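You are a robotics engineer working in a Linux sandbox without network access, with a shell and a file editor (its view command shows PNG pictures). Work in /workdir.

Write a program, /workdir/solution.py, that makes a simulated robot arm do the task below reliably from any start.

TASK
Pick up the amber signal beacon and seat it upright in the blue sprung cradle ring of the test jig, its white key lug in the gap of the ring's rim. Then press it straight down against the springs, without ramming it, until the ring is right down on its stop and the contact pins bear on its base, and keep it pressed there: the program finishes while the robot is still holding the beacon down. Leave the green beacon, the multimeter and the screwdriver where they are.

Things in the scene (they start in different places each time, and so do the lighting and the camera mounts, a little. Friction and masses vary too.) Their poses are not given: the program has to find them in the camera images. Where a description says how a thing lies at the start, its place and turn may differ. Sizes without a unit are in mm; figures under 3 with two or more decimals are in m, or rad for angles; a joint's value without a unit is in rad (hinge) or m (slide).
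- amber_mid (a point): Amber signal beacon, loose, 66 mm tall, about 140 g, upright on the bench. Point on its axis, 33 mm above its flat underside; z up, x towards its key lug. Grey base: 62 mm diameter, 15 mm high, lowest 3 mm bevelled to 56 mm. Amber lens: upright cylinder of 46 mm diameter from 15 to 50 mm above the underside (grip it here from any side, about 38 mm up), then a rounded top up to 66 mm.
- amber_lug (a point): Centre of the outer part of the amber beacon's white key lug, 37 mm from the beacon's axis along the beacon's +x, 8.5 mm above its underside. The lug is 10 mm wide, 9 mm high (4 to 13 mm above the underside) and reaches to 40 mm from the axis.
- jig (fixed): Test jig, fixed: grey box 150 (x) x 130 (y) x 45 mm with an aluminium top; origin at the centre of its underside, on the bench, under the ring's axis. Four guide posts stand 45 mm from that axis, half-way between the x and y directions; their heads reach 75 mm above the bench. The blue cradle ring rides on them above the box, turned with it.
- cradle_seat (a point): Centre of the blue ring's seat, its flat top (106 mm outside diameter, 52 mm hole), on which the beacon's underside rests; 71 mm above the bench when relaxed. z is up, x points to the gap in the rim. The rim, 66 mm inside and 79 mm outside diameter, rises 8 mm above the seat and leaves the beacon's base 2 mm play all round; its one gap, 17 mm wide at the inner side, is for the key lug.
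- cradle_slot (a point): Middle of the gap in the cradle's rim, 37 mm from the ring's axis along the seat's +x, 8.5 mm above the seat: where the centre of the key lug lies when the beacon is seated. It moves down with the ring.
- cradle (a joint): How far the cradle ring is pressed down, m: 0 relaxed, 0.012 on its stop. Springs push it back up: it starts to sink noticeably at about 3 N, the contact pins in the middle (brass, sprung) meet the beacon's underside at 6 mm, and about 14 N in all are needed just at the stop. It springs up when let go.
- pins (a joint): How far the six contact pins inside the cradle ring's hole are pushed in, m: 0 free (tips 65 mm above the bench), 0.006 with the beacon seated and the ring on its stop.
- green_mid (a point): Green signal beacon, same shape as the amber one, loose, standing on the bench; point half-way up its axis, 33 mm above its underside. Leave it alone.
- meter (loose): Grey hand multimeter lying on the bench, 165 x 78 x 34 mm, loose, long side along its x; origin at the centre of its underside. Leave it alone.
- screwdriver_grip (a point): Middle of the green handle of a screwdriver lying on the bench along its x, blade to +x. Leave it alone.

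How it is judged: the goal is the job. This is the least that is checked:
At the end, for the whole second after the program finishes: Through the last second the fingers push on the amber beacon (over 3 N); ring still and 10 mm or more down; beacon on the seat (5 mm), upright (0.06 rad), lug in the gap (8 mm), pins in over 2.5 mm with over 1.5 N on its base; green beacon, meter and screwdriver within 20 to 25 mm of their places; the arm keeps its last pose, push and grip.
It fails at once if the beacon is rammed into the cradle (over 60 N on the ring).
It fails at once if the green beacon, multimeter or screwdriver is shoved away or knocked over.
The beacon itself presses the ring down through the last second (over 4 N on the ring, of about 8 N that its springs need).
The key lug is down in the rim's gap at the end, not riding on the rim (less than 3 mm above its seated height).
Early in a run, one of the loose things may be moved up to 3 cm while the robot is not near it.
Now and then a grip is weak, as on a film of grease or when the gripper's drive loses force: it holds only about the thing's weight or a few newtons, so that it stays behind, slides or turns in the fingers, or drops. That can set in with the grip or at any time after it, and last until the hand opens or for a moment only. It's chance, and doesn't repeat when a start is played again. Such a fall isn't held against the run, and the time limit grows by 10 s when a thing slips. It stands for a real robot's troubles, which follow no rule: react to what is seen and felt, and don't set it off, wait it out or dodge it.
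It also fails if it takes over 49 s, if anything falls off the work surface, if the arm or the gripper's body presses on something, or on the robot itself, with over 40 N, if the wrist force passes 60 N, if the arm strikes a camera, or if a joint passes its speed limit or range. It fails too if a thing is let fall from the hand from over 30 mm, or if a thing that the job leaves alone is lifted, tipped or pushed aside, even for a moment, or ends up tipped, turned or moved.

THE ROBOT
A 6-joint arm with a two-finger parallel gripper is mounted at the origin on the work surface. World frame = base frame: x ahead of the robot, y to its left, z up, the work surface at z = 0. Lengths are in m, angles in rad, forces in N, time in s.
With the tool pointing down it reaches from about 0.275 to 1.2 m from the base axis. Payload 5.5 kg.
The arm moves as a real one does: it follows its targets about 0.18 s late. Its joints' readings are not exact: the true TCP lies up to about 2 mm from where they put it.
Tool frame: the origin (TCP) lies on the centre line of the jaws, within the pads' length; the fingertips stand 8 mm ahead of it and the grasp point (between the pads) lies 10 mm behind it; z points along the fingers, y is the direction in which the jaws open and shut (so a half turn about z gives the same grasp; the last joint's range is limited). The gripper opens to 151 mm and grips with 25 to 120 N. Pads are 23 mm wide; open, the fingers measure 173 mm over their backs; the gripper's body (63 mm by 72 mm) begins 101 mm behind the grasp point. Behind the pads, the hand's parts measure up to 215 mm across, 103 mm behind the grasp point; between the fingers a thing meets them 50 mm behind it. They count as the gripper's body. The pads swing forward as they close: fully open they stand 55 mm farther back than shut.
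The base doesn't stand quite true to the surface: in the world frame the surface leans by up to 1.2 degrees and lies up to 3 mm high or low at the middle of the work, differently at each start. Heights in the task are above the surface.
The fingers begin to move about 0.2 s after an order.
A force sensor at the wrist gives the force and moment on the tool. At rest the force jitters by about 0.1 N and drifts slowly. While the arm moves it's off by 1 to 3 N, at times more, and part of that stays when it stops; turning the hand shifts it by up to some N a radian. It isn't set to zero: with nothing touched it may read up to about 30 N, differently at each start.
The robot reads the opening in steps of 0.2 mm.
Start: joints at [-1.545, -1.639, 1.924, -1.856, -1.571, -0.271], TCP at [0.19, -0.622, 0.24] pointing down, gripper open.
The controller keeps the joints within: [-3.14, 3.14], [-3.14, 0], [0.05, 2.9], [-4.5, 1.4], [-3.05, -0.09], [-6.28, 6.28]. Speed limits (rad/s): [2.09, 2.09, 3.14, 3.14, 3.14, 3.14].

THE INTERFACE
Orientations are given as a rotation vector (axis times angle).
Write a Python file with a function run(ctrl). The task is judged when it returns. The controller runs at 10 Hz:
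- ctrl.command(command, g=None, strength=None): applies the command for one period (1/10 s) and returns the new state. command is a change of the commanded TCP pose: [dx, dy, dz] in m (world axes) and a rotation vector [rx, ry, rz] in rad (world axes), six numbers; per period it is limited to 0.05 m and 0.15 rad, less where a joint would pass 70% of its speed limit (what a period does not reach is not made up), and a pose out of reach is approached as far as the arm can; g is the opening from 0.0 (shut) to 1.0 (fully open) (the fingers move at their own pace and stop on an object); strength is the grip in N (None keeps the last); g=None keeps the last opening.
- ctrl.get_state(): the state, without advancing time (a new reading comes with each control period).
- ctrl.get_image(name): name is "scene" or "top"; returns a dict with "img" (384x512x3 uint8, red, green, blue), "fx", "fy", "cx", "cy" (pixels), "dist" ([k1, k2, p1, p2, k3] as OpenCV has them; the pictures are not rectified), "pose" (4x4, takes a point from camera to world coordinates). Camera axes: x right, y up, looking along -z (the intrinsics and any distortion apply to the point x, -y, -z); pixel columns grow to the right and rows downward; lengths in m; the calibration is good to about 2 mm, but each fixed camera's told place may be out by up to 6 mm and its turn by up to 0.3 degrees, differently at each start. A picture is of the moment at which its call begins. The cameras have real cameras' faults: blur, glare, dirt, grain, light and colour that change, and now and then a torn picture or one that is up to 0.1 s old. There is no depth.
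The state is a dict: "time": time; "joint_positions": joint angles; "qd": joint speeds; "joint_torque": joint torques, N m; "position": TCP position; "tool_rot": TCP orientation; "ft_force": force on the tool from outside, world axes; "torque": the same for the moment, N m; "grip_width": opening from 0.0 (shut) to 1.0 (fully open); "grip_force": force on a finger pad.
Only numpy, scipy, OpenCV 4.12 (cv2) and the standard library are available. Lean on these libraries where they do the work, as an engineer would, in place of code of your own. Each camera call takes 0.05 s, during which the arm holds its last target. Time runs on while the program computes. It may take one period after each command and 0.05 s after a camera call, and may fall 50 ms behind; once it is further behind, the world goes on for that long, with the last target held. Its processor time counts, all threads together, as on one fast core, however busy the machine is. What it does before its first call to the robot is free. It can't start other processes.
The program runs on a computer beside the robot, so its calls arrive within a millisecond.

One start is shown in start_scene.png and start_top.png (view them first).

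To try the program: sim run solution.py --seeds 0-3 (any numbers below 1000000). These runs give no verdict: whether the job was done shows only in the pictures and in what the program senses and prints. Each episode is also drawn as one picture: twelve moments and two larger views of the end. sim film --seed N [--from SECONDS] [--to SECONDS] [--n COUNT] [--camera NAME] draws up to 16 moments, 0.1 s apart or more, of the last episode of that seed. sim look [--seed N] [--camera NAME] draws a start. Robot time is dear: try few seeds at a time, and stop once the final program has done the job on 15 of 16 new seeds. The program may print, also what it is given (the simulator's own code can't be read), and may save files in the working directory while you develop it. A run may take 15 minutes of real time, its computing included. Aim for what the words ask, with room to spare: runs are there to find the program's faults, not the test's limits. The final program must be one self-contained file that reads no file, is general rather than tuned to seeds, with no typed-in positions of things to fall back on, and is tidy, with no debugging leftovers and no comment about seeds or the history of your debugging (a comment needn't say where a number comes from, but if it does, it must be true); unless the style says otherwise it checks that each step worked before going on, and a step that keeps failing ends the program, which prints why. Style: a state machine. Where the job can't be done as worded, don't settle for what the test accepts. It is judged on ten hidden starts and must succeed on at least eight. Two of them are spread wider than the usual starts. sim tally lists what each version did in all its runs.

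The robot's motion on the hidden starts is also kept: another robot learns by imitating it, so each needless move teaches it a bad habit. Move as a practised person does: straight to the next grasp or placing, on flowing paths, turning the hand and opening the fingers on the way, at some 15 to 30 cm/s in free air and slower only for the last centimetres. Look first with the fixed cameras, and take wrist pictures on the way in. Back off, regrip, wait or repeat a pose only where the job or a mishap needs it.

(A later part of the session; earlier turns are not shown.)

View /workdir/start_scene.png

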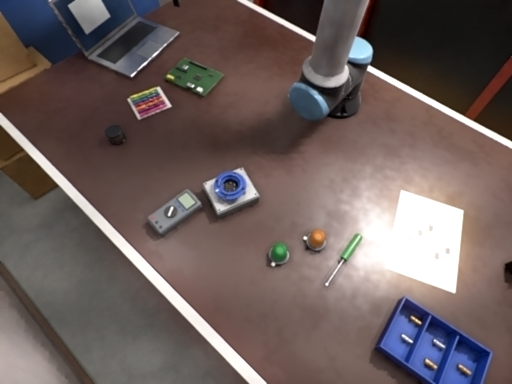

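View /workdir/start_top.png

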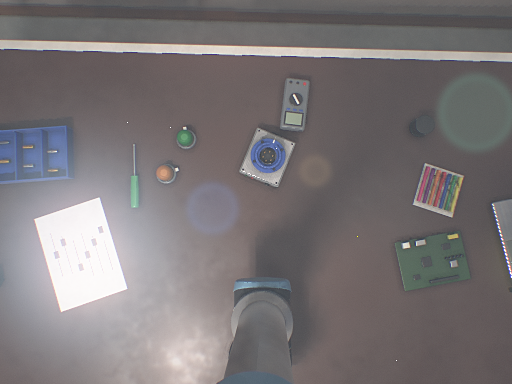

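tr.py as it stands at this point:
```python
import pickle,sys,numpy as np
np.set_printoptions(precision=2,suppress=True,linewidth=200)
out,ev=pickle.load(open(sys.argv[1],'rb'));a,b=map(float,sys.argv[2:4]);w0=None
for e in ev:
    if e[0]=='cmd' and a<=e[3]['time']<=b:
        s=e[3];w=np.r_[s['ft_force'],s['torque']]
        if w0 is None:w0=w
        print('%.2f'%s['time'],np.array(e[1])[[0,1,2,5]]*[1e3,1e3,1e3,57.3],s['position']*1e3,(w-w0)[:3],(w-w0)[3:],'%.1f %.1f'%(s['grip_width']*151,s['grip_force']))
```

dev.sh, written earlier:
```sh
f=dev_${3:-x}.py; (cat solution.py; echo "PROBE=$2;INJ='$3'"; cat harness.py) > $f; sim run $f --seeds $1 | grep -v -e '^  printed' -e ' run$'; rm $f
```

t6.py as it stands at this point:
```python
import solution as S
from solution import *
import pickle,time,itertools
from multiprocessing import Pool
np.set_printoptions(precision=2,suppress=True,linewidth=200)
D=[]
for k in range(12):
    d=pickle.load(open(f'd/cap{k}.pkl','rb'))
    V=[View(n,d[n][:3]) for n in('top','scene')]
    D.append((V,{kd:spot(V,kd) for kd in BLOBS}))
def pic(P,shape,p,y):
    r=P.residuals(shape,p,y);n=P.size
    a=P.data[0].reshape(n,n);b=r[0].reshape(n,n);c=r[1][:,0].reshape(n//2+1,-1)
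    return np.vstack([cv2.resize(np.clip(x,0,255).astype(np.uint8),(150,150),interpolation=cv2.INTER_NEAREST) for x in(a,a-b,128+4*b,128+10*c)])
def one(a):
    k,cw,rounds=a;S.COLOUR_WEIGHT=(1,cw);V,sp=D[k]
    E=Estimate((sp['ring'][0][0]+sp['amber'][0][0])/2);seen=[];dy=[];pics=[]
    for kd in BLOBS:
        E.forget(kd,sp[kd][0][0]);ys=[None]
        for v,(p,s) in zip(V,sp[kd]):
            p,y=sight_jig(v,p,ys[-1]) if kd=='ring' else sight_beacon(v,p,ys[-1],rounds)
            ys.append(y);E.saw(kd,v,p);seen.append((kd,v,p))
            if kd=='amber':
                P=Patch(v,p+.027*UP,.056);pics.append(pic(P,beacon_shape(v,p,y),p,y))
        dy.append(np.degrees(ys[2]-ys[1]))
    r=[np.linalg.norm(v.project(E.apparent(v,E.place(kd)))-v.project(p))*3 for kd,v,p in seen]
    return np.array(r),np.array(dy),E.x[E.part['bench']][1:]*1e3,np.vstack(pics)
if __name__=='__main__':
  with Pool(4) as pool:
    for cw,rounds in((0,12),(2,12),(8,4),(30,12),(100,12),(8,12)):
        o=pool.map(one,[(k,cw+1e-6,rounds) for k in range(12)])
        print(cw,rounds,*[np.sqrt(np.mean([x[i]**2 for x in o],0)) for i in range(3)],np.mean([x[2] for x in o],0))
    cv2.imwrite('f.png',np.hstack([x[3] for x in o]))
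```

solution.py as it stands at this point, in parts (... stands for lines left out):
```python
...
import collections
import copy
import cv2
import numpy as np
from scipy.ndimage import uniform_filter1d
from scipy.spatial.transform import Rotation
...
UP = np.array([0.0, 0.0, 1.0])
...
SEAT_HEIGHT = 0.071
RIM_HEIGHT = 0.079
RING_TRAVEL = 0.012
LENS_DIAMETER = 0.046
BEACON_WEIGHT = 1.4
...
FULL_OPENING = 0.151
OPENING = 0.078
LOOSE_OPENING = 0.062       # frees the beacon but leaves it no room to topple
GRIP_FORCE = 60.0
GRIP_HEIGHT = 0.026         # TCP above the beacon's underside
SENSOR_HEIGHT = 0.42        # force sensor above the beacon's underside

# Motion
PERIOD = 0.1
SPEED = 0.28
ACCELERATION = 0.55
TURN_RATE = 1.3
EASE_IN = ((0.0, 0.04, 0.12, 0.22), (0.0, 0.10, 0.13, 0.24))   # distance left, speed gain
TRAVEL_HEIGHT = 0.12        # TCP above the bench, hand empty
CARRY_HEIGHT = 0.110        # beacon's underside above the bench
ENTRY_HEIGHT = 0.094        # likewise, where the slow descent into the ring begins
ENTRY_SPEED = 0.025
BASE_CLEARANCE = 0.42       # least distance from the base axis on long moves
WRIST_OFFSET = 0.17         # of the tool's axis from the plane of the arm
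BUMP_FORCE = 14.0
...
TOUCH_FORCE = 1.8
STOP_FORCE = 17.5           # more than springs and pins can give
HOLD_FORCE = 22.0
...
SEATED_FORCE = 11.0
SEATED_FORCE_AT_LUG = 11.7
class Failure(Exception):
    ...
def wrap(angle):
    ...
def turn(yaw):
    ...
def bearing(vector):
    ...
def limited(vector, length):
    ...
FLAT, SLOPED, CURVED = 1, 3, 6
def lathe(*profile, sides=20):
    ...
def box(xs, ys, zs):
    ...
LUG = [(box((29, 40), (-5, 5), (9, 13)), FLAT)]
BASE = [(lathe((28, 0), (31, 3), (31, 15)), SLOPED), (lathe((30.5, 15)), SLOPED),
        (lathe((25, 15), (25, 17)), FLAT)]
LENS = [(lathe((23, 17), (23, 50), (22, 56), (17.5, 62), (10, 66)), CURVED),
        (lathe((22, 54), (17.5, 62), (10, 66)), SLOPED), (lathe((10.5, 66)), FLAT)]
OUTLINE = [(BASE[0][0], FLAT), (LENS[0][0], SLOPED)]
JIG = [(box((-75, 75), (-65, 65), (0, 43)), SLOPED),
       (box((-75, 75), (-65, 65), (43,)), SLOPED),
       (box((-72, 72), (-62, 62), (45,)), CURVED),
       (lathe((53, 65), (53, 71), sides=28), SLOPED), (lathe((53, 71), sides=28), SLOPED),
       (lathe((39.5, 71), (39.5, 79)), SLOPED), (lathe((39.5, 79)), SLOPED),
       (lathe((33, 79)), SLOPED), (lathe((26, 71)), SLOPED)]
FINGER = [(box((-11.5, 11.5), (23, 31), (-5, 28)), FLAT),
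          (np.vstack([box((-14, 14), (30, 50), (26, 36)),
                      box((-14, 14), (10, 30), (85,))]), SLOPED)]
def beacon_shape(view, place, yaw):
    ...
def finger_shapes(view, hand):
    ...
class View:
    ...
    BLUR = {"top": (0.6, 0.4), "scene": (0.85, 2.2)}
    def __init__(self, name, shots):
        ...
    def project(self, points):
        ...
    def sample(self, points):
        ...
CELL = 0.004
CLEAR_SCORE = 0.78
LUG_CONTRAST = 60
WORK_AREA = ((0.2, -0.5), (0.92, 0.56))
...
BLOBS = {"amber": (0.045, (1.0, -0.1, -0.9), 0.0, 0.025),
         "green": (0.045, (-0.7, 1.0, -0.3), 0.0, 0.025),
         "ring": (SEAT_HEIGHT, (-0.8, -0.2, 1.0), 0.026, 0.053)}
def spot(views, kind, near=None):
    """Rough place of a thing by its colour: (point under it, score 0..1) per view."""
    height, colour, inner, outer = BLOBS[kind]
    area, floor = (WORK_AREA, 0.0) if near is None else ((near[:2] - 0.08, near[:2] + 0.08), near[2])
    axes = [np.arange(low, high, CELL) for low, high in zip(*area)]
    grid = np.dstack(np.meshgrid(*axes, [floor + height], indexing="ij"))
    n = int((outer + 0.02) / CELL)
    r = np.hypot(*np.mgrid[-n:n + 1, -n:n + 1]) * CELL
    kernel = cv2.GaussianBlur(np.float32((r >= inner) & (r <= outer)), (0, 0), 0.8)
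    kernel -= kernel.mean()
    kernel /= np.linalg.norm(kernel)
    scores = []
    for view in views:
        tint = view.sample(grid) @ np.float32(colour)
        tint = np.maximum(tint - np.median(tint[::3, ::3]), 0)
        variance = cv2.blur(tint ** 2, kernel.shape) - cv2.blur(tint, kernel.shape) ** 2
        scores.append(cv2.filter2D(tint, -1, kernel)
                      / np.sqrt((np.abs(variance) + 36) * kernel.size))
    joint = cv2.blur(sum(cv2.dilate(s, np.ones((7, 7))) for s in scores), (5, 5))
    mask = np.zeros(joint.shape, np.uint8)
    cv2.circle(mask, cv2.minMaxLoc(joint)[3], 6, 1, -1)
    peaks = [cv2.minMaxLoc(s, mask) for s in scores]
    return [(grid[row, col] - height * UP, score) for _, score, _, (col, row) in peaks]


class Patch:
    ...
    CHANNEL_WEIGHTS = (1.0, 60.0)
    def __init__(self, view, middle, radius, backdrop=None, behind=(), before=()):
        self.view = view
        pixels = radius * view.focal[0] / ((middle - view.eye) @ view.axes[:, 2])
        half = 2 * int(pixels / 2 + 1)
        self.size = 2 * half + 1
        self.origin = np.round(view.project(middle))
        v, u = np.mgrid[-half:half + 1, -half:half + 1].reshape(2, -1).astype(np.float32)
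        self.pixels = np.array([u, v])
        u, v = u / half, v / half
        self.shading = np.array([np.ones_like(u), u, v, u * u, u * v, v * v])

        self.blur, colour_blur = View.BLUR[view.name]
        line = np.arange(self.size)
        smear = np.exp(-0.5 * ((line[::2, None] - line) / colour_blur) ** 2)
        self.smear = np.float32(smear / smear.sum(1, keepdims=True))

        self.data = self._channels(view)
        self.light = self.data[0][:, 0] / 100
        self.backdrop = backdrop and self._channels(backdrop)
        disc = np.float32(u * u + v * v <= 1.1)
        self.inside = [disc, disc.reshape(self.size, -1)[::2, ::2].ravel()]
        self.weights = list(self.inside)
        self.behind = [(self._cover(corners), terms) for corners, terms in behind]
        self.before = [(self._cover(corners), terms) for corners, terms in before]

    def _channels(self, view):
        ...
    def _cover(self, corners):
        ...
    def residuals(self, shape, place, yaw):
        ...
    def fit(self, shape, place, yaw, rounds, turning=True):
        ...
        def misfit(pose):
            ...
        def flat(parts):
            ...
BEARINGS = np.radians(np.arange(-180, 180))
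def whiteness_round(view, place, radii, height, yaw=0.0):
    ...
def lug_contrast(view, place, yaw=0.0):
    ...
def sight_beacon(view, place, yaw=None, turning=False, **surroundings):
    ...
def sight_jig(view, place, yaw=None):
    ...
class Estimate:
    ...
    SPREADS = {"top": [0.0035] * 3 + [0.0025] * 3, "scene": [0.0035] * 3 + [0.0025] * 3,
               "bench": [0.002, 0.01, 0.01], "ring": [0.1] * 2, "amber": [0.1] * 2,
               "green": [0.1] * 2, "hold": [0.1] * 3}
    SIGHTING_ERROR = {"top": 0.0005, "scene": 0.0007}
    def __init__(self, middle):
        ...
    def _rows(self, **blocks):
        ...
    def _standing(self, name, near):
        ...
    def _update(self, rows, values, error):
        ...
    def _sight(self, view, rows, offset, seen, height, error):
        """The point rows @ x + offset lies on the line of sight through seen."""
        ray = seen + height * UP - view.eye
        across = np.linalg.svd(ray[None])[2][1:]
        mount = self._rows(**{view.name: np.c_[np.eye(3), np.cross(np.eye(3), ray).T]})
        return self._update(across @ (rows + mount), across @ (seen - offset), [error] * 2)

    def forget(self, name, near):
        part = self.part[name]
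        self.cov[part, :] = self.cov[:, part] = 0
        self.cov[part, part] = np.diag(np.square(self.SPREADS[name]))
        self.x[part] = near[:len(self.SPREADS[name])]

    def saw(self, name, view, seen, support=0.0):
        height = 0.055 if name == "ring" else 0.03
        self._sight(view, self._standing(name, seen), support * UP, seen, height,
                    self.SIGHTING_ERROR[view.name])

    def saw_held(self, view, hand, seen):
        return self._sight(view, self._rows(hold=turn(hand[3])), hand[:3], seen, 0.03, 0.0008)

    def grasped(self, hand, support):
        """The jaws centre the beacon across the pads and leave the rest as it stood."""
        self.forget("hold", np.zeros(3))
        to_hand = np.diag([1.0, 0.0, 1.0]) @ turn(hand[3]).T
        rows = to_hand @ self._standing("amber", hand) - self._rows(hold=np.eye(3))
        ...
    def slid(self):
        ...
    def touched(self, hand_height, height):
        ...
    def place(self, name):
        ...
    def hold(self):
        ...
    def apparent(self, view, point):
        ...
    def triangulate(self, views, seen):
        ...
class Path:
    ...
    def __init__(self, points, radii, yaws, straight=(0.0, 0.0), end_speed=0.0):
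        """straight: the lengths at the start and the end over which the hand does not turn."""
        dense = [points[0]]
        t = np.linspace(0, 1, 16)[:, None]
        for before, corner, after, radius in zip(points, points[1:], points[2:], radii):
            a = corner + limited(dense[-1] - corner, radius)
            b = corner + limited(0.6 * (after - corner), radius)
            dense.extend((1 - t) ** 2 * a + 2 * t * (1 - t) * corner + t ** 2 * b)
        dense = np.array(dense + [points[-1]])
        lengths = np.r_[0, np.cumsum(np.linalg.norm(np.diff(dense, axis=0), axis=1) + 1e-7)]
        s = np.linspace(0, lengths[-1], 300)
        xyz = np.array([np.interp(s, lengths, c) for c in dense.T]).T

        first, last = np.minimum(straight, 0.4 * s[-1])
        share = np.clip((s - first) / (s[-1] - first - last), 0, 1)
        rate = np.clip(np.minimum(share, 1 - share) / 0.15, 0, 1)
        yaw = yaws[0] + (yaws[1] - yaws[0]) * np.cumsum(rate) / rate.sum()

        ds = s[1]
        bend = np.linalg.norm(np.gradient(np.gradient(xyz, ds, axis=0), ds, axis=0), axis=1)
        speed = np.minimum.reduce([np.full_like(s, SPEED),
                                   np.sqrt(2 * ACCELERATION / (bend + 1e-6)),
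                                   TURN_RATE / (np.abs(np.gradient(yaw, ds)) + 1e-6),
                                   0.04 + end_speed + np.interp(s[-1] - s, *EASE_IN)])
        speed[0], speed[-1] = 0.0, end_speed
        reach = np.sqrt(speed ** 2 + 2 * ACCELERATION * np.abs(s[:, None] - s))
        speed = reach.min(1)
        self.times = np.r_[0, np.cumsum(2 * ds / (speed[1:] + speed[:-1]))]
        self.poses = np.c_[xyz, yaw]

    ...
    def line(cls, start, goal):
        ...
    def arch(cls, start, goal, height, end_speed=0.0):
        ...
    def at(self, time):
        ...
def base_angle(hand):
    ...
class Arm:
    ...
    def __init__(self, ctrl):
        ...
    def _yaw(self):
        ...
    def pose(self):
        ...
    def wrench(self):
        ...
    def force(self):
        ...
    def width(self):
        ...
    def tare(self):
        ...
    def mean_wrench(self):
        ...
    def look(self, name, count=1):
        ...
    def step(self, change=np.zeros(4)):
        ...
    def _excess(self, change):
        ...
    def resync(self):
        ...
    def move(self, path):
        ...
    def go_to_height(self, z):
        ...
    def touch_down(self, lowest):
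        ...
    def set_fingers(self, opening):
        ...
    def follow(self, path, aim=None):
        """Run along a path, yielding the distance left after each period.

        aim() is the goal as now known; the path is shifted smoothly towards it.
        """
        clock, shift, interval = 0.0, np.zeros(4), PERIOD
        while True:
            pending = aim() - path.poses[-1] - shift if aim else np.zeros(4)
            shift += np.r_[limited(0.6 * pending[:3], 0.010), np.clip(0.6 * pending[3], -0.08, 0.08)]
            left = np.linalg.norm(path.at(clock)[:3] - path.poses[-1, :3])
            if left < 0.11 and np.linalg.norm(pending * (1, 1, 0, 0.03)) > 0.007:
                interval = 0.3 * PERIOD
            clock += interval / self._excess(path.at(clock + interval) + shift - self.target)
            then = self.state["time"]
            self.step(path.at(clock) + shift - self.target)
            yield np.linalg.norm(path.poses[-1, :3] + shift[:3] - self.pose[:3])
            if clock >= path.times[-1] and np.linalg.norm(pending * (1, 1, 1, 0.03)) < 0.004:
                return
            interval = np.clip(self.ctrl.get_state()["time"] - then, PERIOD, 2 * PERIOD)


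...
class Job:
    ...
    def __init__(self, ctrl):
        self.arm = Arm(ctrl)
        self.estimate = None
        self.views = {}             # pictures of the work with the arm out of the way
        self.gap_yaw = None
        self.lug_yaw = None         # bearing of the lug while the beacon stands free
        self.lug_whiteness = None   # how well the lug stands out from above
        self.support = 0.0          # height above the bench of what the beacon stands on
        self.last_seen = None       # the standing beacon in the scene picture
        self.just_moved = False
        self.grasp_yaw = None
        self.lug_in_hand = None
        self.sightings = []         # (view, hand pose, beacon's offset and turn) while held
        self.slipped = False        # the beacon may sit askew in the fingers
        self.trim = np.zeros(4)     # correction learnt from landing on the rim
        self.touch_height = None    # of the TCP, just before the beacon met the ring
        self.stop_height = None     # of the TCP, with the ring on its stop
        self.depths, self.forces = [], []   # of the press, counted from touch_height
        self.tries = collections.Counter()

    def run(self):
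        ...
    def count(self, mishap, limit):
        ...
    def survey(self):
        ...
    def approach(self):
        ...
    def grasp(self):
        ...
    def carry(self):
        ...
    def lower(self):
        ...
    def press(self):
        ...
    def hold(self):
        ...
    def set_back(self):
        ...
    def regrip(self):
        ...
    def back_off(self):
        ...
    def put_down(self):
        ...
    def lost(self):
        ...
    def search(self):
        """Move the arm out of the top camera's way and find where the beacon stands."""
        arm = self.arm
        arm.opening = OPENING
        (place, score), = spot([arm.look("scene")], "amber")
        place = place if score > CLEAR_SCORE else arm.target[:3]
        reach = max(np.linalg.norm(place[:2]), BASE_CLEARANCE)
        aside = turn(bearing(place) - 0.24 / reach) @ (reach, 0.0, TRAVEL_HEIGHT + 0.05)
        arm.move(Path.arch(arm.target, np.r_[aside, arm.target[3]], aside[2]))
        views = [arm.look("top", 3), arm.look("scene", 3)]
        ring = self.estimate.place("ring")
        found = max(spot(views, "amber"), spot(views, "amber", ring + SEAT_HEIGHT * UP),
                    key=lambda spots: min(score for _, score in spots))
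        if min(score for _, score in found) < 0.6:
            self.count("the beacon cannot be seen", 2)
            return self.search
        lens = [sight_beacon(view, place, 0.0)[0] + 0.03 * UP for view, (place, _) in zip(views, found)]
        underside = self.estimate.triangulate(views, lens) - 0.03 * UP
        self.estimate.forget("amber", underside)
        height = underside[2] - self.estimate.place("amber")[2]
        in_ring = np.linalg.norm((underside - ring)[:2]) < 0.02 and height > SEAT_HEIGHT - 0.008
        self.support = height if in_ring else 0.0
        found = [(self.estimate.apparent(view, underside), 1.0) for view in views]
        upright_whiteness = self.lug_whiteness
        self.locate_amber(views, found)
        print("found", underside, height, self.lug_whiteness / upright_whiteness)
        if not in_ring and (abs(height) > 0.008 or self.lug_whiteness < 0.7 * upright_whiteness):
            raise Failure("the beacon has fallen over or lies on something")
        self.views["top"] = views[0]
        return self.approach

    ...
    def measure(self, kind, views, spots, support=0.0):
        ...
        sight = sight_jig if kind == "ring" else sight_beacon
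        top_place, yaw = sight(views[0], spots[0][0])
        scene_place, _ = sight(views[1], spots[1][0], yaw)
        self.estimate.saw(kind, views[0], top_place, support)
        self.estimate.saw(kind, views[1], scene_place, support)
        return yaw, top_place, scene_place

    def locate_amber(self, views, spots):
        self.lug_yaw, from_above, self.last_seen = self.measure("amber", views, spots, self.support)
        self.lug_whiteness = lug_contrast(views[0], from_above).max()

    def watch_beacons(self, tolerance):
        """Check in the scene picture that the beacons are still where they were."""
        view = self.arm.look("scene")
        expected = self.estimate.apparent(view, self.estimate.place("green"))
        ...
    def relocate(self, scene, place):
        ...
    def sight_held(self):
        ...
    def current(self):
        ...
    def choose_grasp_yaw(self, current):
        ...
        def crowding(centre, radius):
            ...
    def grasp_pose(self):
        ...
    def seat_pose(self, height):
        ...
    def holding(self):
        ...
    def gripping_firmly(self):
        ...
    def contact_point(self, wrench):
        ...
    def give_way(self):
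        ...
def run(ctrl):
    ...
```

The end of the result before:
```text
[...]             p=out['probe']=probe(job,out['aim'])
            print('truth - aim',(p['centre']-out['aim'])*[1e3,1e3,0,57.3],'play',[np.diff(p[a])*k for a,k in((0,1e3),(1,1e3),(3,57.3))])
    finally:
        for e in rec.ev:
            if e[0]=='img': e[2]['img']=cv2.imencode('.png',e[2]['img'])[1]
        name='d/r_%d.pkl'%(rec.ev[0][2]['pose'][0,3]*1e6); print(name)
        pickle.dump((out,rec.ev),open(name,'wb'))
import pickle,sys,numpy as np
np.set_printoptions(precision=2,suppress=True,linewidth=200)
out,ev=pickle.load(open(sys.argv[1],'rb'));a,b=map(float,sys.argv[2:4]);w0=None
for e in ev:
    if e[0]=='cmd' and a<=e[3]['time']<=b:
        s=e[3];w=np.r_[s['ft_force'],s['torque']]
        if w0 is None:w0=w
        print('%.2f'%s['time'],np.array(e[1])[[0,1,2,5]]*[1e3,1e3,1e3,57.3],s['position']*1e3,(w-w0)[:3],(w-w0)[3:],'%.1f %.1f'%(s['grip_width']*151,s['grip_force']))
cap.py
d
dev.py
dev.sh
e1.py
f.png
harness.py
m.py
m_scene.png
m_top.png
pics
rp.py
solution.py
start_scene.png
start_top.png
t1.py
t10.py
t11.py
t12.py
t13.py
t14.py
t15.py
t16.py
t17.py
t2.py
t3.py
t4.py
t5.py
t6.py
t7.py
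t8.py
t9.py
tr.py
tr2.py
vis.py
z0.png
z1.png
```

```bash
cd /workdir && cat -n solution.py | sed -n '705,747p;990,1070p'; grep -n 'dbg\|print(' solution.py; awk 'length>100{print FILENAME": "FNR}' solution.py
```

```bash
cd /workdir && python3 tr.py d/r_435251.pkl 4 20 | cut -c1-170
```

```text
   705	
   706	    def carry(self):
   707	        """Lift the beacon and take it over the ring, turning its lug to the gap."""
   708	        arm = self.arm
   709	        if not self.gripping_firmly():
   710	            return self.set_back
   711	        start, goal = arm.target, self.seat_pose(ENTRY_HEIGHT)
   712	        path = Path.arch(start, goal, goal[2] + CARRY_HEIGHT - ENTRY_HEIGHT, ENTRY_SPEED)
   713	        for left in arm.follow(path, lambda: self.seat_pose(ENTRY_HEIGHT)):
   714	            if not self.holding():
   715	                return self.lost
   716	            if not self.gripping_firmly():
   717	                if np.linalg.norm(arm.pose[:3] - start[:3]) < 0.015:
   718	                    return self.set_back
   719	                self.slipped = True
   720	            if left < 0.07 and abs(goal[3] - arm.pose[3]) < 0.45:
   721	                self.sight_held()
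   722	        return self.lower
   723	
   724	    def lower(self):
   725	        """Lower the beacon into the ring, steering by the pictures, until it touches."""
   726	        arm = self.arm
   727	        readings = [arm.wrench]
   728	        while self.holding():
   729	            goal = self.seat_pose(SEAT_HEIGHT)
   730	            clearance = arm.pose[2] - goal[2]
   731	            if clearance < -0.008:
   732	                return self.regrip
   733	            change = 0.7 * (goal - arm.target)
   734	            change[2] = -ENTRY_SPEED * PERIOD
   735	            if clearance > RIM_HEIGHT - SEAT_HEIGHT + 0.004:
   736	                change[2] *= 1.4
   737	            self.touch_height = arm.pose[2]
   738	            arm.zero = np.median(readings[-4:], axis=0)
   739	            arm.step(change)
   740	            if arm.force[2] > TOUCH_FORCE or np.linalg.norm(arm.force) > 2 * TOUCH_FORCE:
   741	                self.depths, self.forces = [], []
   742	                return self.press
   743	            readings.append(arm.wrench)
   744	            if clearance > RIM_HEIGHT - SEAT_HEIGHT + 0.007:
   745	                self.sight_held()
   746	        return self.lost
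   747	
   990	        self.sightings.append((view, hand, place - hand[:3], turned))
   991	
   992	    def current(self):
   993	        """The estimate and the lug's bearing in the hand, given the latest sightings."""
   994	        if not self.sightings:
   995	            return self.estimate, self.lug_in_hand
   996	        views, hands, offsets, turns = zip(*self.sightings[-5:])
   997	        seen = hands[-1][:3] + np.median(offsets, axis=0)
   998	        estimate = copy.deepcopy(self.estimate)
   999	        surprise = estimate.saw_held(views[-1], hands[-1], seen)
  1000	        if len(offsets) >= 3 and surprise > (2.5 if self.slipped else 3.6):
  1001	            self.slipped = True
  1002	            estimate = copy.deepcopy(self.estimate)
  1003	            estimate.slid()
  1004	            estimate.saw_held(views[-1], hands[-1], seen)
  1005	        turned = np.median(turns + (0.0,))
  1006	        self.dbg = surprise, *np.degrees(turns)
  1007	        return estimate, self.lug_in_hand + turned - np.clip(turned / 2, -0.02, 0.02)
  1008	
  1009	    # ----- planning -----
  1010	
  1011	    def choose_grasp_yaw(self, current):
  1012	        """A yaw at which the fingers clear the neighbours and, at the ring, hide little."""
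  1013	        amber, green, ring = (self.estimate.place(n) for n in ("amber", "green", "ring"))
  1014	        top = self.views["top"]
  1015	        yaws = current + np.radians(np.arange(-90, 90, 3))
  1016	        jaws = np.c_[-np.sin(yaws), np.cos(yaws), np.zeros_like(yaws)]
  1017	
  1018	        def crowding(centre, radius):
  1019	            along = np.clip(jaws @ (centre - amber), -0.055, 0.055)
  1020	            gap = np.linalg.norm(amber + along[:, None] * jaws - centre, axis=1) - radius - 0.02
  1021	            return (np.maximum(0.025 - gap, 0) / 0.01) ** 2
  1022	
  1023	        reaches = np.array([-0.066, -0.058, -0.05, 0.05, 0.058, 0.066])[:, None, None]
  1024	        colours = top.sample(self.estimate.apparent(top, amber + 0.02 * UP) + reaches * jaws)
  1025	        odd = (colours - np.median(colours, axis=(0, 1))).max(2).clip(0, 50).mean(0)
  1026	        clutter = uniform_filter1d(odd, 13, mode="wrap") / 10
  1027	
  1028	        at_ring = yaws + self.gap_yaw - self.lug_yaw
  1029	        askew = wrap(2 * (at_ring - bearing(self.views["scene"].eye - ring))) / 2
  1030	        cost = (askew / 0.45) ** 2 + 0.1 * np.abs(yaws - current)
  1031	        if not self.support:
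  1032	            cost += crowding(green, 0.023) + crowding(ring, 0.085) + clutter
  1033	        return yaws[cost.argmin()]
  1034	
  1035	    def grasp_pose(self):
  1036	        height = self.support + GRIP_HEIGHT
  1037	        return np.r_[self.estimate.place("amber") + height * UP, self.grasp_yaw]
  1038	
  1039	    def seat_pose(self, height):
  1040	        """Hand pose with the beacon on the ring's axis, a given height above the bench."""
  1041	        estimate, lug = self.current()
  1042	        yaw = self.arm.target[3] + wrap(self.gap_yaw - lug + self.trim[3] - self.arm.target[3])
  1043	        position = estimate.place("ring") + height * UP - turn(yaw) @ estimate.hold
  1044	        return np.r_[position + self.trim[:3], yaw]
  1045	
  1046	    def holding(self):
  1047	        return abs(self.arm.width - LENS_DIAMETER) < 0.007
  1048	
  1049	    def gripping_firmly(self):
  1050	        return self.arm.state["grip_force"] > 0.6 * GRIP_FORCE
  1051	
  1052	    def contact_point(self, wrench):
  1053	        """Where a load acts on the beacon's underside, from its axis."""
  1054	        fx, fy, fz, mx, my, _ = wrench
  1055	        point = np.array([-my - SENSOR_HEIGHT * fx, mx - SENSOR_HEIGHT * fy, 0.0]) / max(fz, 5.0)
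  1056	        return point - turn(self.arm.target[3]) @ self.current()[0].hold * (1, 1, 0)
  1057	
  1058	    def give_way(self):
  1059	        """Sideways step that relieves the sideways force."""
  1060	        side = self.arm.force[:2]
  1061	        return limited(4e-5 * (side - limited(side, 0.5)), 0.0004)
  1062	
  1063	
  1064	def run(ctrl):
  1065	    Job(ctrl).run()
641:                print(f"{self.arm.state['time']:5.1f} s  {state.__name__}")
644:            print(f"Stopped: {reason}")
648:        print(f"         {mishap}")
772:        print("before", before_stop, at_lug, depths[-1], expected)
790:                print(f"Done: the beacon is held on the stop with {arm.force[2]:.0f} N")
843:        print("contact", contact * 1e3)
916:        print("found", underside, height, self.lug_whiteness / upright_whiteness)
955:                print("moved", (place - self.last_seen) * 1e3)
1006:        self.dbg = surprise, *np.degrees(turns)
solution.py: 183
solution.py: 594
solution.py: 907
```

```text
4.05 [-0.05  0.18 -4.35  4.58] [494.49  98.36  83.51] [0. 0. 0.] [0. 0. 0.] 78.0 0.0
4.15 [-0.03  0.06 -4.32  4.58] [494.08  98.55  79.19] [-0.97  0.57 -1.01] [-0.01  0.02  0.04] 78.0 0.0
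4.25 [-0.02 -0.   -4.27  4.58] [493.9   98.61  74.85] [-1.03  0.67 -0.11] [-0.01  0.04  0.07] 78.0 0.0
4.35 [-0.01 -0.01 -4.21  4.58] [493.83  98.65  70.54] [ 0.38  0.62 -0.79] [-0.02  0.07  0.1 ] 78.0 0.0
4.45 [-0.   -0.   -4.04  4.58] [493.79  98.66  66.28] [-1.2   0.29 -0.53] [-0.04  0.09  0.14] 78.0 0.0
4.55 [-0.   -0.   -3.75  4.58] [493.72  98.67  62.13] [ 0.78  0.34 -1.25] [-0.04  0.12  0.18] 78.0 0.0
4.65 [ -0.    -0.   -10.66   4.58] [493.86  98.62  57.73] [0.16 0.65 0.67] [-0.06  0.15  0.22] 78.0 0.0
4.75 [-0.   -0.   -8.29  3.  ] [493.94  98.63  50.68] [1.2  0.65 0.98] [-0.09  0.16  0.25] 78.0 0.0
4.85 [-0.   -0.   -6.47  1.2 ] [493.85  98.64  42.57] [ 0.36  0.77 -0.56] [-0.09  0.19  0.26] 78.0 0.0
4.95 [-0.   -0.   -4.47  0.48] [493.73  98.64  35.27] [ 0.73  0.17 -0.07] [-0.12  0.2   0.28] 78.0 0.0
5.05 [-0.   -0.   -2.33  0.19] [493.71  98.66  29.62] [ 0.58  0.51 -1.02] [-0.11  0.21  0.29] 78.0 0.0
5.15 [0. 0. 0. 0.] [493.64  98.66  25.89] [ 0.27  0.53 -0.71] [-0.11  0.2   0.3 ] 78.0 0.0
5.25 [0. 0. 0. 0.] [493.62  98.67  24.12] [ 0.59  0.4  -0.64] [-0.11  0.2   0.3 ] 78.0 0.0
5.35 [0. 0. 0. 0.] [493.69  98.63  23.52] [ 0.5   0.57 -0.74] [-0.11  0.19  0.3 ] 63.6 0.0
5.45 [0. 0. 0. 0.] [493.7   98.68  23.3 ] [-2.68  2.64  3.79] [0.87 1.54 0.29] 47.7 2.1
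5.55 [0. 0. 0. 0.] [494.3   98.57  23.69] [-0.53  1.1   7.61] [-0.03  0.5   0.28] 43.7 62.3
5.65 [0. 0. 0. 0.] [494.36  98.57  23.71] [-0.72  1.05  8.21] [-0.02  0.64  0.27] 43.7 62.3
5.75 [0.   0.   2.77 0.  ] [494.23  98.54  23.79] [ 1.44  0.79 -0.23] [-0.21 -0.09  0.3 ] 43.7 61.5
5.85 [0.   0.   8.24 0.  ] [493.54  98.68  25.07] [-0.15  0.8  -3.26] [-0.12  0.23  0.3 ] 43.7 60.9
5.95 [ 0.    0.   13.74  0.  ] [493.39  98.68  30.25] [ 0.25  1.2  -3.48] [-0.12  0.22  0.3 ] 44.0 48.0
6.05 [ 0.    0.   19.25 -0.09] [493.44  98.7   40.31] [-0.37  1.07 -3.81] [-0.12  0.22  0.31] 44.0 47.3
6.15 [ 0.25 -0.63 22.51 -2.92] [493.66  98.56  55.47] [-0.49  1.31 -3.68] [-0.12  0.21  0.31] 44.0 47.3
6.25 [ 1.66 -4.2  18.48 -5.7 ] [494.2   97.98  74.52] [-0.8   0.15 -2.4 ] [-0.03  0.22  0.29] 44.0 47.3
6.35 [ 3.37 -8.52 14.34 -7.36] [495.45  95.37  93.67] [-0.51  1.5  -2.29] [0.05 0.23 0.27] 44.0 47.3
6.45 [  4.94 -12.48   9.59  -7.45] [497.84  89.51 110.24] [-0.23  0.57 -1.46] [0.08 0.22 0.22] 44.0 47.3
6.55 [  5.82 -14.72   4.83  -7.45] [501.61  79.97 122.89] [-1.33  1.04 -1.24] [0.07 0.16 0.16] 44.0 47.3
6.65 [  6.08 -15.37   1.35  -7.45] [506.49  67.56 131.14] [ 0.4   0.34 -1.32] [0.05 0.1  0.11] 44.0 47.3
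6.75 [  6.11 -15.44   0.01  -7.45] [512.08  53.35 135.52] [-1.31  0.87 -2.21] [0.01 0.04 0.05] 44.0 47.3
6.85 [  6.11 -15.44   0.    -7.45] [517.96  38.39 137.28] [-0.85  2.05 -1.06] [ 0.01 -0.01 -0.  ] 44.0 47.3
6.95 [  6.11 -15.44   0.    -7.45] [523.88  23.2  137.89] [-0.19  0.49 -1.56] [ 0.   -0.05 -0.05] 44.0 47.3
7.05 [  6.11 -15.44   0.    -7.45] [529.96   7.82 138.14] [ 0.15  0.26 -2.47] [-0.01 -0.12 -0.09] 44.0 47.3
7.15 [  6.11 -15.44   0.    -7.45] [536.02  -7.62 138.19] [-1.35  2.3  -2.97] [-0.01 -0.16 -0.14] 44.0 47.3
7.25 [  6.11 -15.44   0.    -7.45] [542.11 -23.05 138.19] [-2.03  1.82 -2.11] [-0.02 -0.22 -0.17] 44.0 47.3
7.35 [  6.11 -15.44   0.    -7.45] [548.25 -38.47 138.25] [-2.    2.43 -1.52] [-0.04 -0.26 -0.2 ] 44.0 47.3
7.45 [  6.11 -15.44   0.    -7.45] [554.31 -53.92 138.23] [-1.57  2.26 -1.84] [-0.08 -0.3  -0.23] 44.0 47.3
7.55 [  6.11 -15.44   0.    -7.45] [560.44 -69.36 138.25] [-2.26  1.34 -1.73] [-0.1  -0.34 -0.25] 44.0 47.3
7.65 [  6.11 -15.44   0.    -7.45] [566.54 -84.81 138.25] [-2.15  0.57 -2.5 ] [-0.14 -0.35 -0.26] 44.0 47.3
7.75 [  6.11 -15.44   0.    -7.45] [ 572.65 -100.21  138.25] [-2.16  1.47 -2.37] [-0.18 -0.38 -0.26] 44.0 47.3
7.85 [  6.11 -15.44   0.    -7.45] [ 578.8  -115.69  138.29] [-2.13  2.79 -3.09] [-0.22 -0.41 -0.26] 44.0 47.3
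7.95 [  6.39 -16.14   0.    -6.7 ] [ 584.9  -131.17  138.28] [-1.37  2.41 -1.98] [-0.24 -0.42 -0.25] 44.0 47.3
8.05 [  6.23 -15.73   0.    -4.18] [ 591.13 -146.93  138.24] [-0.46  2.46 -2.09] [-0.31 -0.44 -0.24] 44.0 47.3
8.20 [  7.28 -23.57  -1.2   -1.97] [ 599.34 -168.16  138.17] [-2.35  4.05 -2.09] [-0.13 -0.38 -0.21] 44.0 47.3
8.35 [  3.9  -11.03 -11.48  -0.  ] [ 606.65 -189.66  136.74] [-1.64  2.65 -1.52] [-0.45 -0.46 -0.2 ] 44.0 47.3
8.50 [-0.22 -0.46 -2.91 -0.12] [ 611.11 -203.62  129.09] [-1.6   1.53 -2.7 ] [-0.56 -0.51 -0.19] 44.0 47.3
8.65 [-0.09  0.21 -3.5  -0.19] [ 612.29 -208.09  123.95] [-1.37  2.88 -1.89] [-0.44 -0.46 -0.19] 44.0 47.3
8.80 [-0.02  0.19 -3.5  -0.06] [ 612.51 -209.    120.26] [-1.27  3.2  -2.08] [-0.4  -0.44 -0.19] 44.0 47.3
8.95 [-0.04  0.06 -3.5  -0.08] [ 612.51 -208.96  116.71] [-1.89  2.69 -1.76] [-0.38 -0.44 -0.19] 44.0 47.3
9.10 [-0.11  0.03 -3.5  -0.17] [ 612.5  -208.93  113.22] [-1.1   3.34 -1.79] [-0.38 -0.44 -0.2 ] 44.0 47.3
9.25 [-0.02  0.19 -3.5  -0.05] [ 612.41 -208.84  109.71] [-1.84  2.81 -1.4 ] [-0.38 -0.44 -0.19] 44.0 47.3
9.35 [-0.01  0.06 -2.5  -0.01] [ 612.4  -208.76  107.15] [-1.7   3.11 -2.41] [-0.39 -0.44 -0.19] 44.0 47.3
9.45 [-0.    0.02 -2.5  -0.  ] [ 612.35 -208.66  104.48] [-1.48  3.21 -2.25] [-0.38 -0.44 -0.19] 44.0 47.3
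9.55 [-0.    0.01 -2.5  -0.  ] [ 612.36 -208.64  101.89] [-1.69  3.04 -2.16] [-0.39 -0.42 -0.19] 44.0 47.3
9.65 [-0.   0.  -2.5 -0. ] [ 612.44 -208.63   99.48] [-2.12  3.53  0.66] [-0.26 -0.16 -0.19] 44.0 46.8
9.75 [-0.   0.  -2.2  0. ] [ 612.47 -208.73   97.11] [-2.72  3.55  2.13] [-0.23  0.06 -0.19] 44.0 46.9
9.85 [-0.02  0.01 -2.2   0.  ] [ 612.49 -208.78   94.83] [-2.89  3.53  3.08] [-0.23  0.25 -0.18] 44.0 47.1
9.95 [-0.03  0.01 -1.22  0.  ] [ 612.59 -208.8    92.8 ] [-3.11  3.44  4.97] [-0.24  0.36 -0.18] 44.0 47.4
10.05 [-0.04  0.01 -0.6   0.  ] [ 612.59 -208.89   91.16] [-2.95  3.16  5.09] [-0.34  0.33 -0.18] 44.2 47.6
10.15 [-0.03  0.   -0.4   0.  ] [ 612.58 -208.84   90.09] [-2.97  3.09  4.93] [-0.37  0.26 -0.18] 44.2 47.3
10.25 [-0.03  0.   -0.4   0.  ] [ 612.55 -208.88   89.4 ] [-2.66  3.25  4.95] [-0.36  0.23 -0.18] 44.2 47.3
10.35 [-0.02  0.   -0.4   0.  ] [ 612.53 -208.9    88.92] [-2.92  2.78  5.18] [-0.38  0.19 -0.18] 44.2 47.3
10.45 [-0.03 -0.01 -0.4   0.  ] [ 612.53 -208.91   88.51] [-2.86  2.94  5.15] [-0.37  0.16 -0.19] 44.2 47.3
10.55 [-0.03 -0.   -0.4   0.  ] [ 612.54 -208.92   88.12] [-2.52  2.89  4.83] [-0.38  0.11 -0.18] 44.2 47.3
10.65 [-0.01 -0.   -0.4   0.  ] [ 612.56 -208.92   87.73] [-2.59  2.91  5.25] [-0.4   0.1  -0.18] 44.2 47.4
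10.75 [-0.02 -0.   -0.4   0.  ] [ 612.53 -208.93   87.35] [-2.59  3.22  5.62] [-0.37  0.17 -0.18] 44.2 47.4
10.85 [-0.02  0.   -0.4   0.  ] [ 612.52 -208.96   86.97] [-2.63  3.15  5.94] [-0.34  0.23 -0.16] 44.2 47.4
10.95 [-0.02  0.   -0.4   0.  ] [ 612.5  -208.95   86.61] [-3.03  3.33  6.29] [-0.3   0.3  -0.18] 44.2 47.3
11.05 [-0.03  0.01 -0.4   0.  ] [ 612.52 -208.95   86.2 ] [-3.18  3.32  6.76] [-0.28  0.38 -0.18] 44.5 47.4
11.15 [-0.04  0.01 -0.4   0.  ] [ 612.52 -208.97   85.84] [-3.16  3.4   7.81] [-0.24  0.42 -0.19] 44.5 47.4
11.25 [-0.04  0.01 -0.4   0.  ] [ 612.52 -208.99   85.5 ] [-3.27  3.48  7.85] [-0.21  0.44 -0.18] 44.5 47.4
11.35 [-0.04  0.01 -0.4   0.  ] [ 612.5  -209.01   85.12] [-3.54  3.75  8.95] [-0.18  0.47 -0.19] 44.5 47.4
11.45 [-0.05  0.02 -0.4   0.  ] [ 612.49 -208.98   84.73] [-3.53  3.44  9.23] [-0.17  0.45 -0.18] 44.5 47.4
11.55 [-0.05  0.01 -0.4   0.  ] [ 612.46 -209.     84.39] [-3.48  3.3   9.64] [-0.15  0.45 -0.18] 44.5 47.4
11.65 [-0.05  0.01 -0.4   0.  ] [ 612.48 -209.03   84.05] [-3.29  3.55 10.  ] [-0.14  0.42 -0.18] 44.5 47.4
11.75 [-0.04  0.01 -0.4   0.  ] [ 612.48 -209.03   83.69] [-3.39  4.01 10.44] [-0.12  0.41 -0.19] 44.5 47.4
11.85 [-0.05  0.03 -0.4   0.  ] [ 612.44 -209.04   83.33] [-3.54  3.81 10.92] [-0.1   0.4  -0.19] 44.5 47.4
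11.95 [-0.06  0.02 -0.4   0.  ] [ 612.43 -209.05   82.97] [-2.98  4.15 11.44] [-0.11  0.39 -0.18] 44.5 47.4
12.05 [-0.04  0.03 -0.4   0.  ] [ 612.41 -209.03   82.58] [-3.34  4.02 11.78] [-0.11  0.39 -0.19] 44.5 47.4
12.15 [-0.05  0.03 -0.4   0.  ] [ 612.44 -209.07   82.26] [-3.21  3.9  12.25] [-0.12  0.38 -0.19] 44.5 47.3
12.25 [-0.04  0.02 -0.4   0.  ] [ 612.44 -209.13   82.04] [-6.22  5.54 19.29] [ 0.42  1.59 -0.19] 44.5 48.1
12.35 [-0.04  0.02 -0.01  0.  ] [ 612.54 -209.16   81.92] [-7.19  6.19 22.61] [ 0.65  1.94 -0.19] 44.7 47.7
12.45 [-0.05  0.03  0.03  0.  ] [ 612.6  -209.22   81.92] [-7.85  6.48 24.6 ] [ 0.76  2.21 -0.19] 44.7 47.5
12.55 [-0.06  0.03  0.06  0.  ] [ 612.55 -209.18   81.88] [-7.61  6.34 24.29] [ 0.71  2.09 -0.2 ] 44.7 47.3
12.65 [-0.05  0.03  0.05  0.  ] [ 612.53 -209.19   81.91] [-6.61  5.87 22.95] [ 0.51  1.72 -0.18] 44.7 47.1
```

```bash
cd /workdir && cp solution.py d/solution_dev.py && python3 - <<'E'
s=open('solution.py').read()
def rep(a,b):
    global s
    assert s.count(a)==1,(a,s.count(a))
    s=s.replace(a,b)
rep('        print("before", before_stop, at_lug, depths[-1], expected)\n','')
rep('        print("contact", contact * 1e3)\n','')
rep('        print("found", underside, height, self.lug_whiteness / upright_whiteness)\n','')
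rep('                print("moved", (place - self.last_seen) * 1e3)\n','')
rep('        self.dbg = surprise, *np.degrees(turns)\n','')
rep('EASE_IN = ((0.0, 0.04, 0.12, 0.22), (0.0, 0.10, 0.13, 0.24))   # distance left, speed gain\n',
    'EASE_IN = ((0.0, 0.04, 0.12, 0.22),     # distance left along a path,\n'
    '           (0.04, 0.14, 0.17, 0.28))    # and how far the speed there may exceed the last\n')
rep('0.04 + end_speed + np.interp','end_speed + np.interp')
rep('''    area, floor = (WORK_AREA, 0.0) if near is None else ((near[:2] - 0.08, near[:2] + 0.08), near[2])
''','''    area, floor = WORK_AREA, 0.0
    if near is not None:
        area, floor = (near[:2] - 0.08, near[:2] + 0.08), near[2]
''')
rep('''            shift += np.r_[limited(0.6 * pending[:3], 0.010), np.clip(0.6 * pending[3], -0.08, 0.08)]
''','''            shift[:3] += limited(0.6 * pending[:3], 0.010)
            shift[3] += np.clip(0.6 * pending[3], -0.08, 0.08)
''')
rep('''        lens = [sight_beacon(view, place, 0.0)[0] + 0.03 * UP for view, (place, _) in zip(views, found)]
''','''        lens = [sight_beacon(view, place, 0.0)[0] + 0.03 * UP
                for view, (place, _) in zip(views, found)]
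''')
rep('''        self.light = self.data[0][:, 0] / 100
''','''        self.light = self.data[0][:, 0] / 100   # a part's colour scales with its brightness
''')
rep('''        self.just_moved = False
''','''        self.just_moved = False     # between the last two scene pictures
''')
rep('''        self.lug_in_hand = None
''','''        self.lug_in_hand = None     # bearing of the lug from the hand's yaw
''')
rep('''    def forget(self, name, near):
''','''    def forget(self, name, near):
        """Drop what is known of a thing's place, keeping only a rough guess."""
''')
rep('''    def saw(self, name, view, seen, support=0.0):
''','''    def saw(self, name, view, seen, support=0.0):
        """Take in a sighting of a thing that stands on the bench or on a support."""
''')
rep('''    def saw_held(self, view, hand, seen):
''','''    def saw_held(self, view, hand, seen):
        """Take in a sighting of the beacon in the fingers; returns the surprise."""
''')
rep('''    def locate_amber(self, views, spots):
''','''    def locate_amber(self, views, spots):
        """Measure the standing amber beacon and its lug."""
''')
rep('''    def grasp_pose(self):
''','''    def grasp_pose(self):
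        """Hand pose with the pads round the standing beacon's lens."""
''')
rep('''        """The estimate and the lug's bearing in the hand, given the latest sightings."""
''','''        """The estimate and the lug's bearing in the hand, given the latest sightings.

        Sightings that disagree with the grasp mark the beacon as slipped.
        """
''')
rep('''            if left < 0.11 and np.linalg.norm(pending * (1, 1, 0, 0.03)) > 0.007:
                interval = 0.3 * PERIOD
''','''            if left < 0.11 and np.linalg.norm(pending * (1, 1, 0, 0.03)) > 0.007:
                interval = 0.3 * PERIOD     # slow down so as not to arrive beside the goal
''')
open('solution.py','w').write(s)
E
python3 -m pyflakes solution.py 2>/dev/null; python3 -c "import solution"; awk 'length>100{print FNR}' solution.py; grep -n 'print(\|dbg\|seed' solution.py
python3 - <<'E'
import re,collections
s=open('/workdir/solution.py').read()
w=collections.Counter(re.findall(r'\w+',s))
for n in re.findall(r'^\s*def (\w+)',s,re.M)+re.findall(r'^([A-Z_]+) =',s,re.M)+re.findall(r'self\.(\w+) =',s):
    if w[n]<2: print('unused',n)
E
bash dev.sh 25 0 dropjig
```

```text
648:                print(f"{self.arm.state['time']:5.1f} s  {state.__name__}")
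651:            print(f"Stopped: {reason}")
655:        print(f"         {mishap}")
796:                print(f"Done: the beacon is held on the stop with {arm.force[2]:.0f} N")
seed 25: ran (11.35 s, 0.4 s of it while the program computed)
  peaks (forces smoothed over 0.04 s; joint_speed as a share of its limit): {'wrist_N': 13.67, 'joint_speed': 0.59}
      0.0 s  survey
      0.0 s  approach
      4.6 s  grasp
      5.2 s  carry
      7.6 s  lost
             the beacon slipped out
      8.0 s  search
    Stopped: the beacon has fallen over or lies on something
    stop - expected 81.05825940892514 force [-1.17 -1.42 -1.98] 0 0
    d/r_449112.pkl
seed 25 drawn, picture: /workdir/pics/film_62_25.png
```

View /workdir/pics/film_62_25.png

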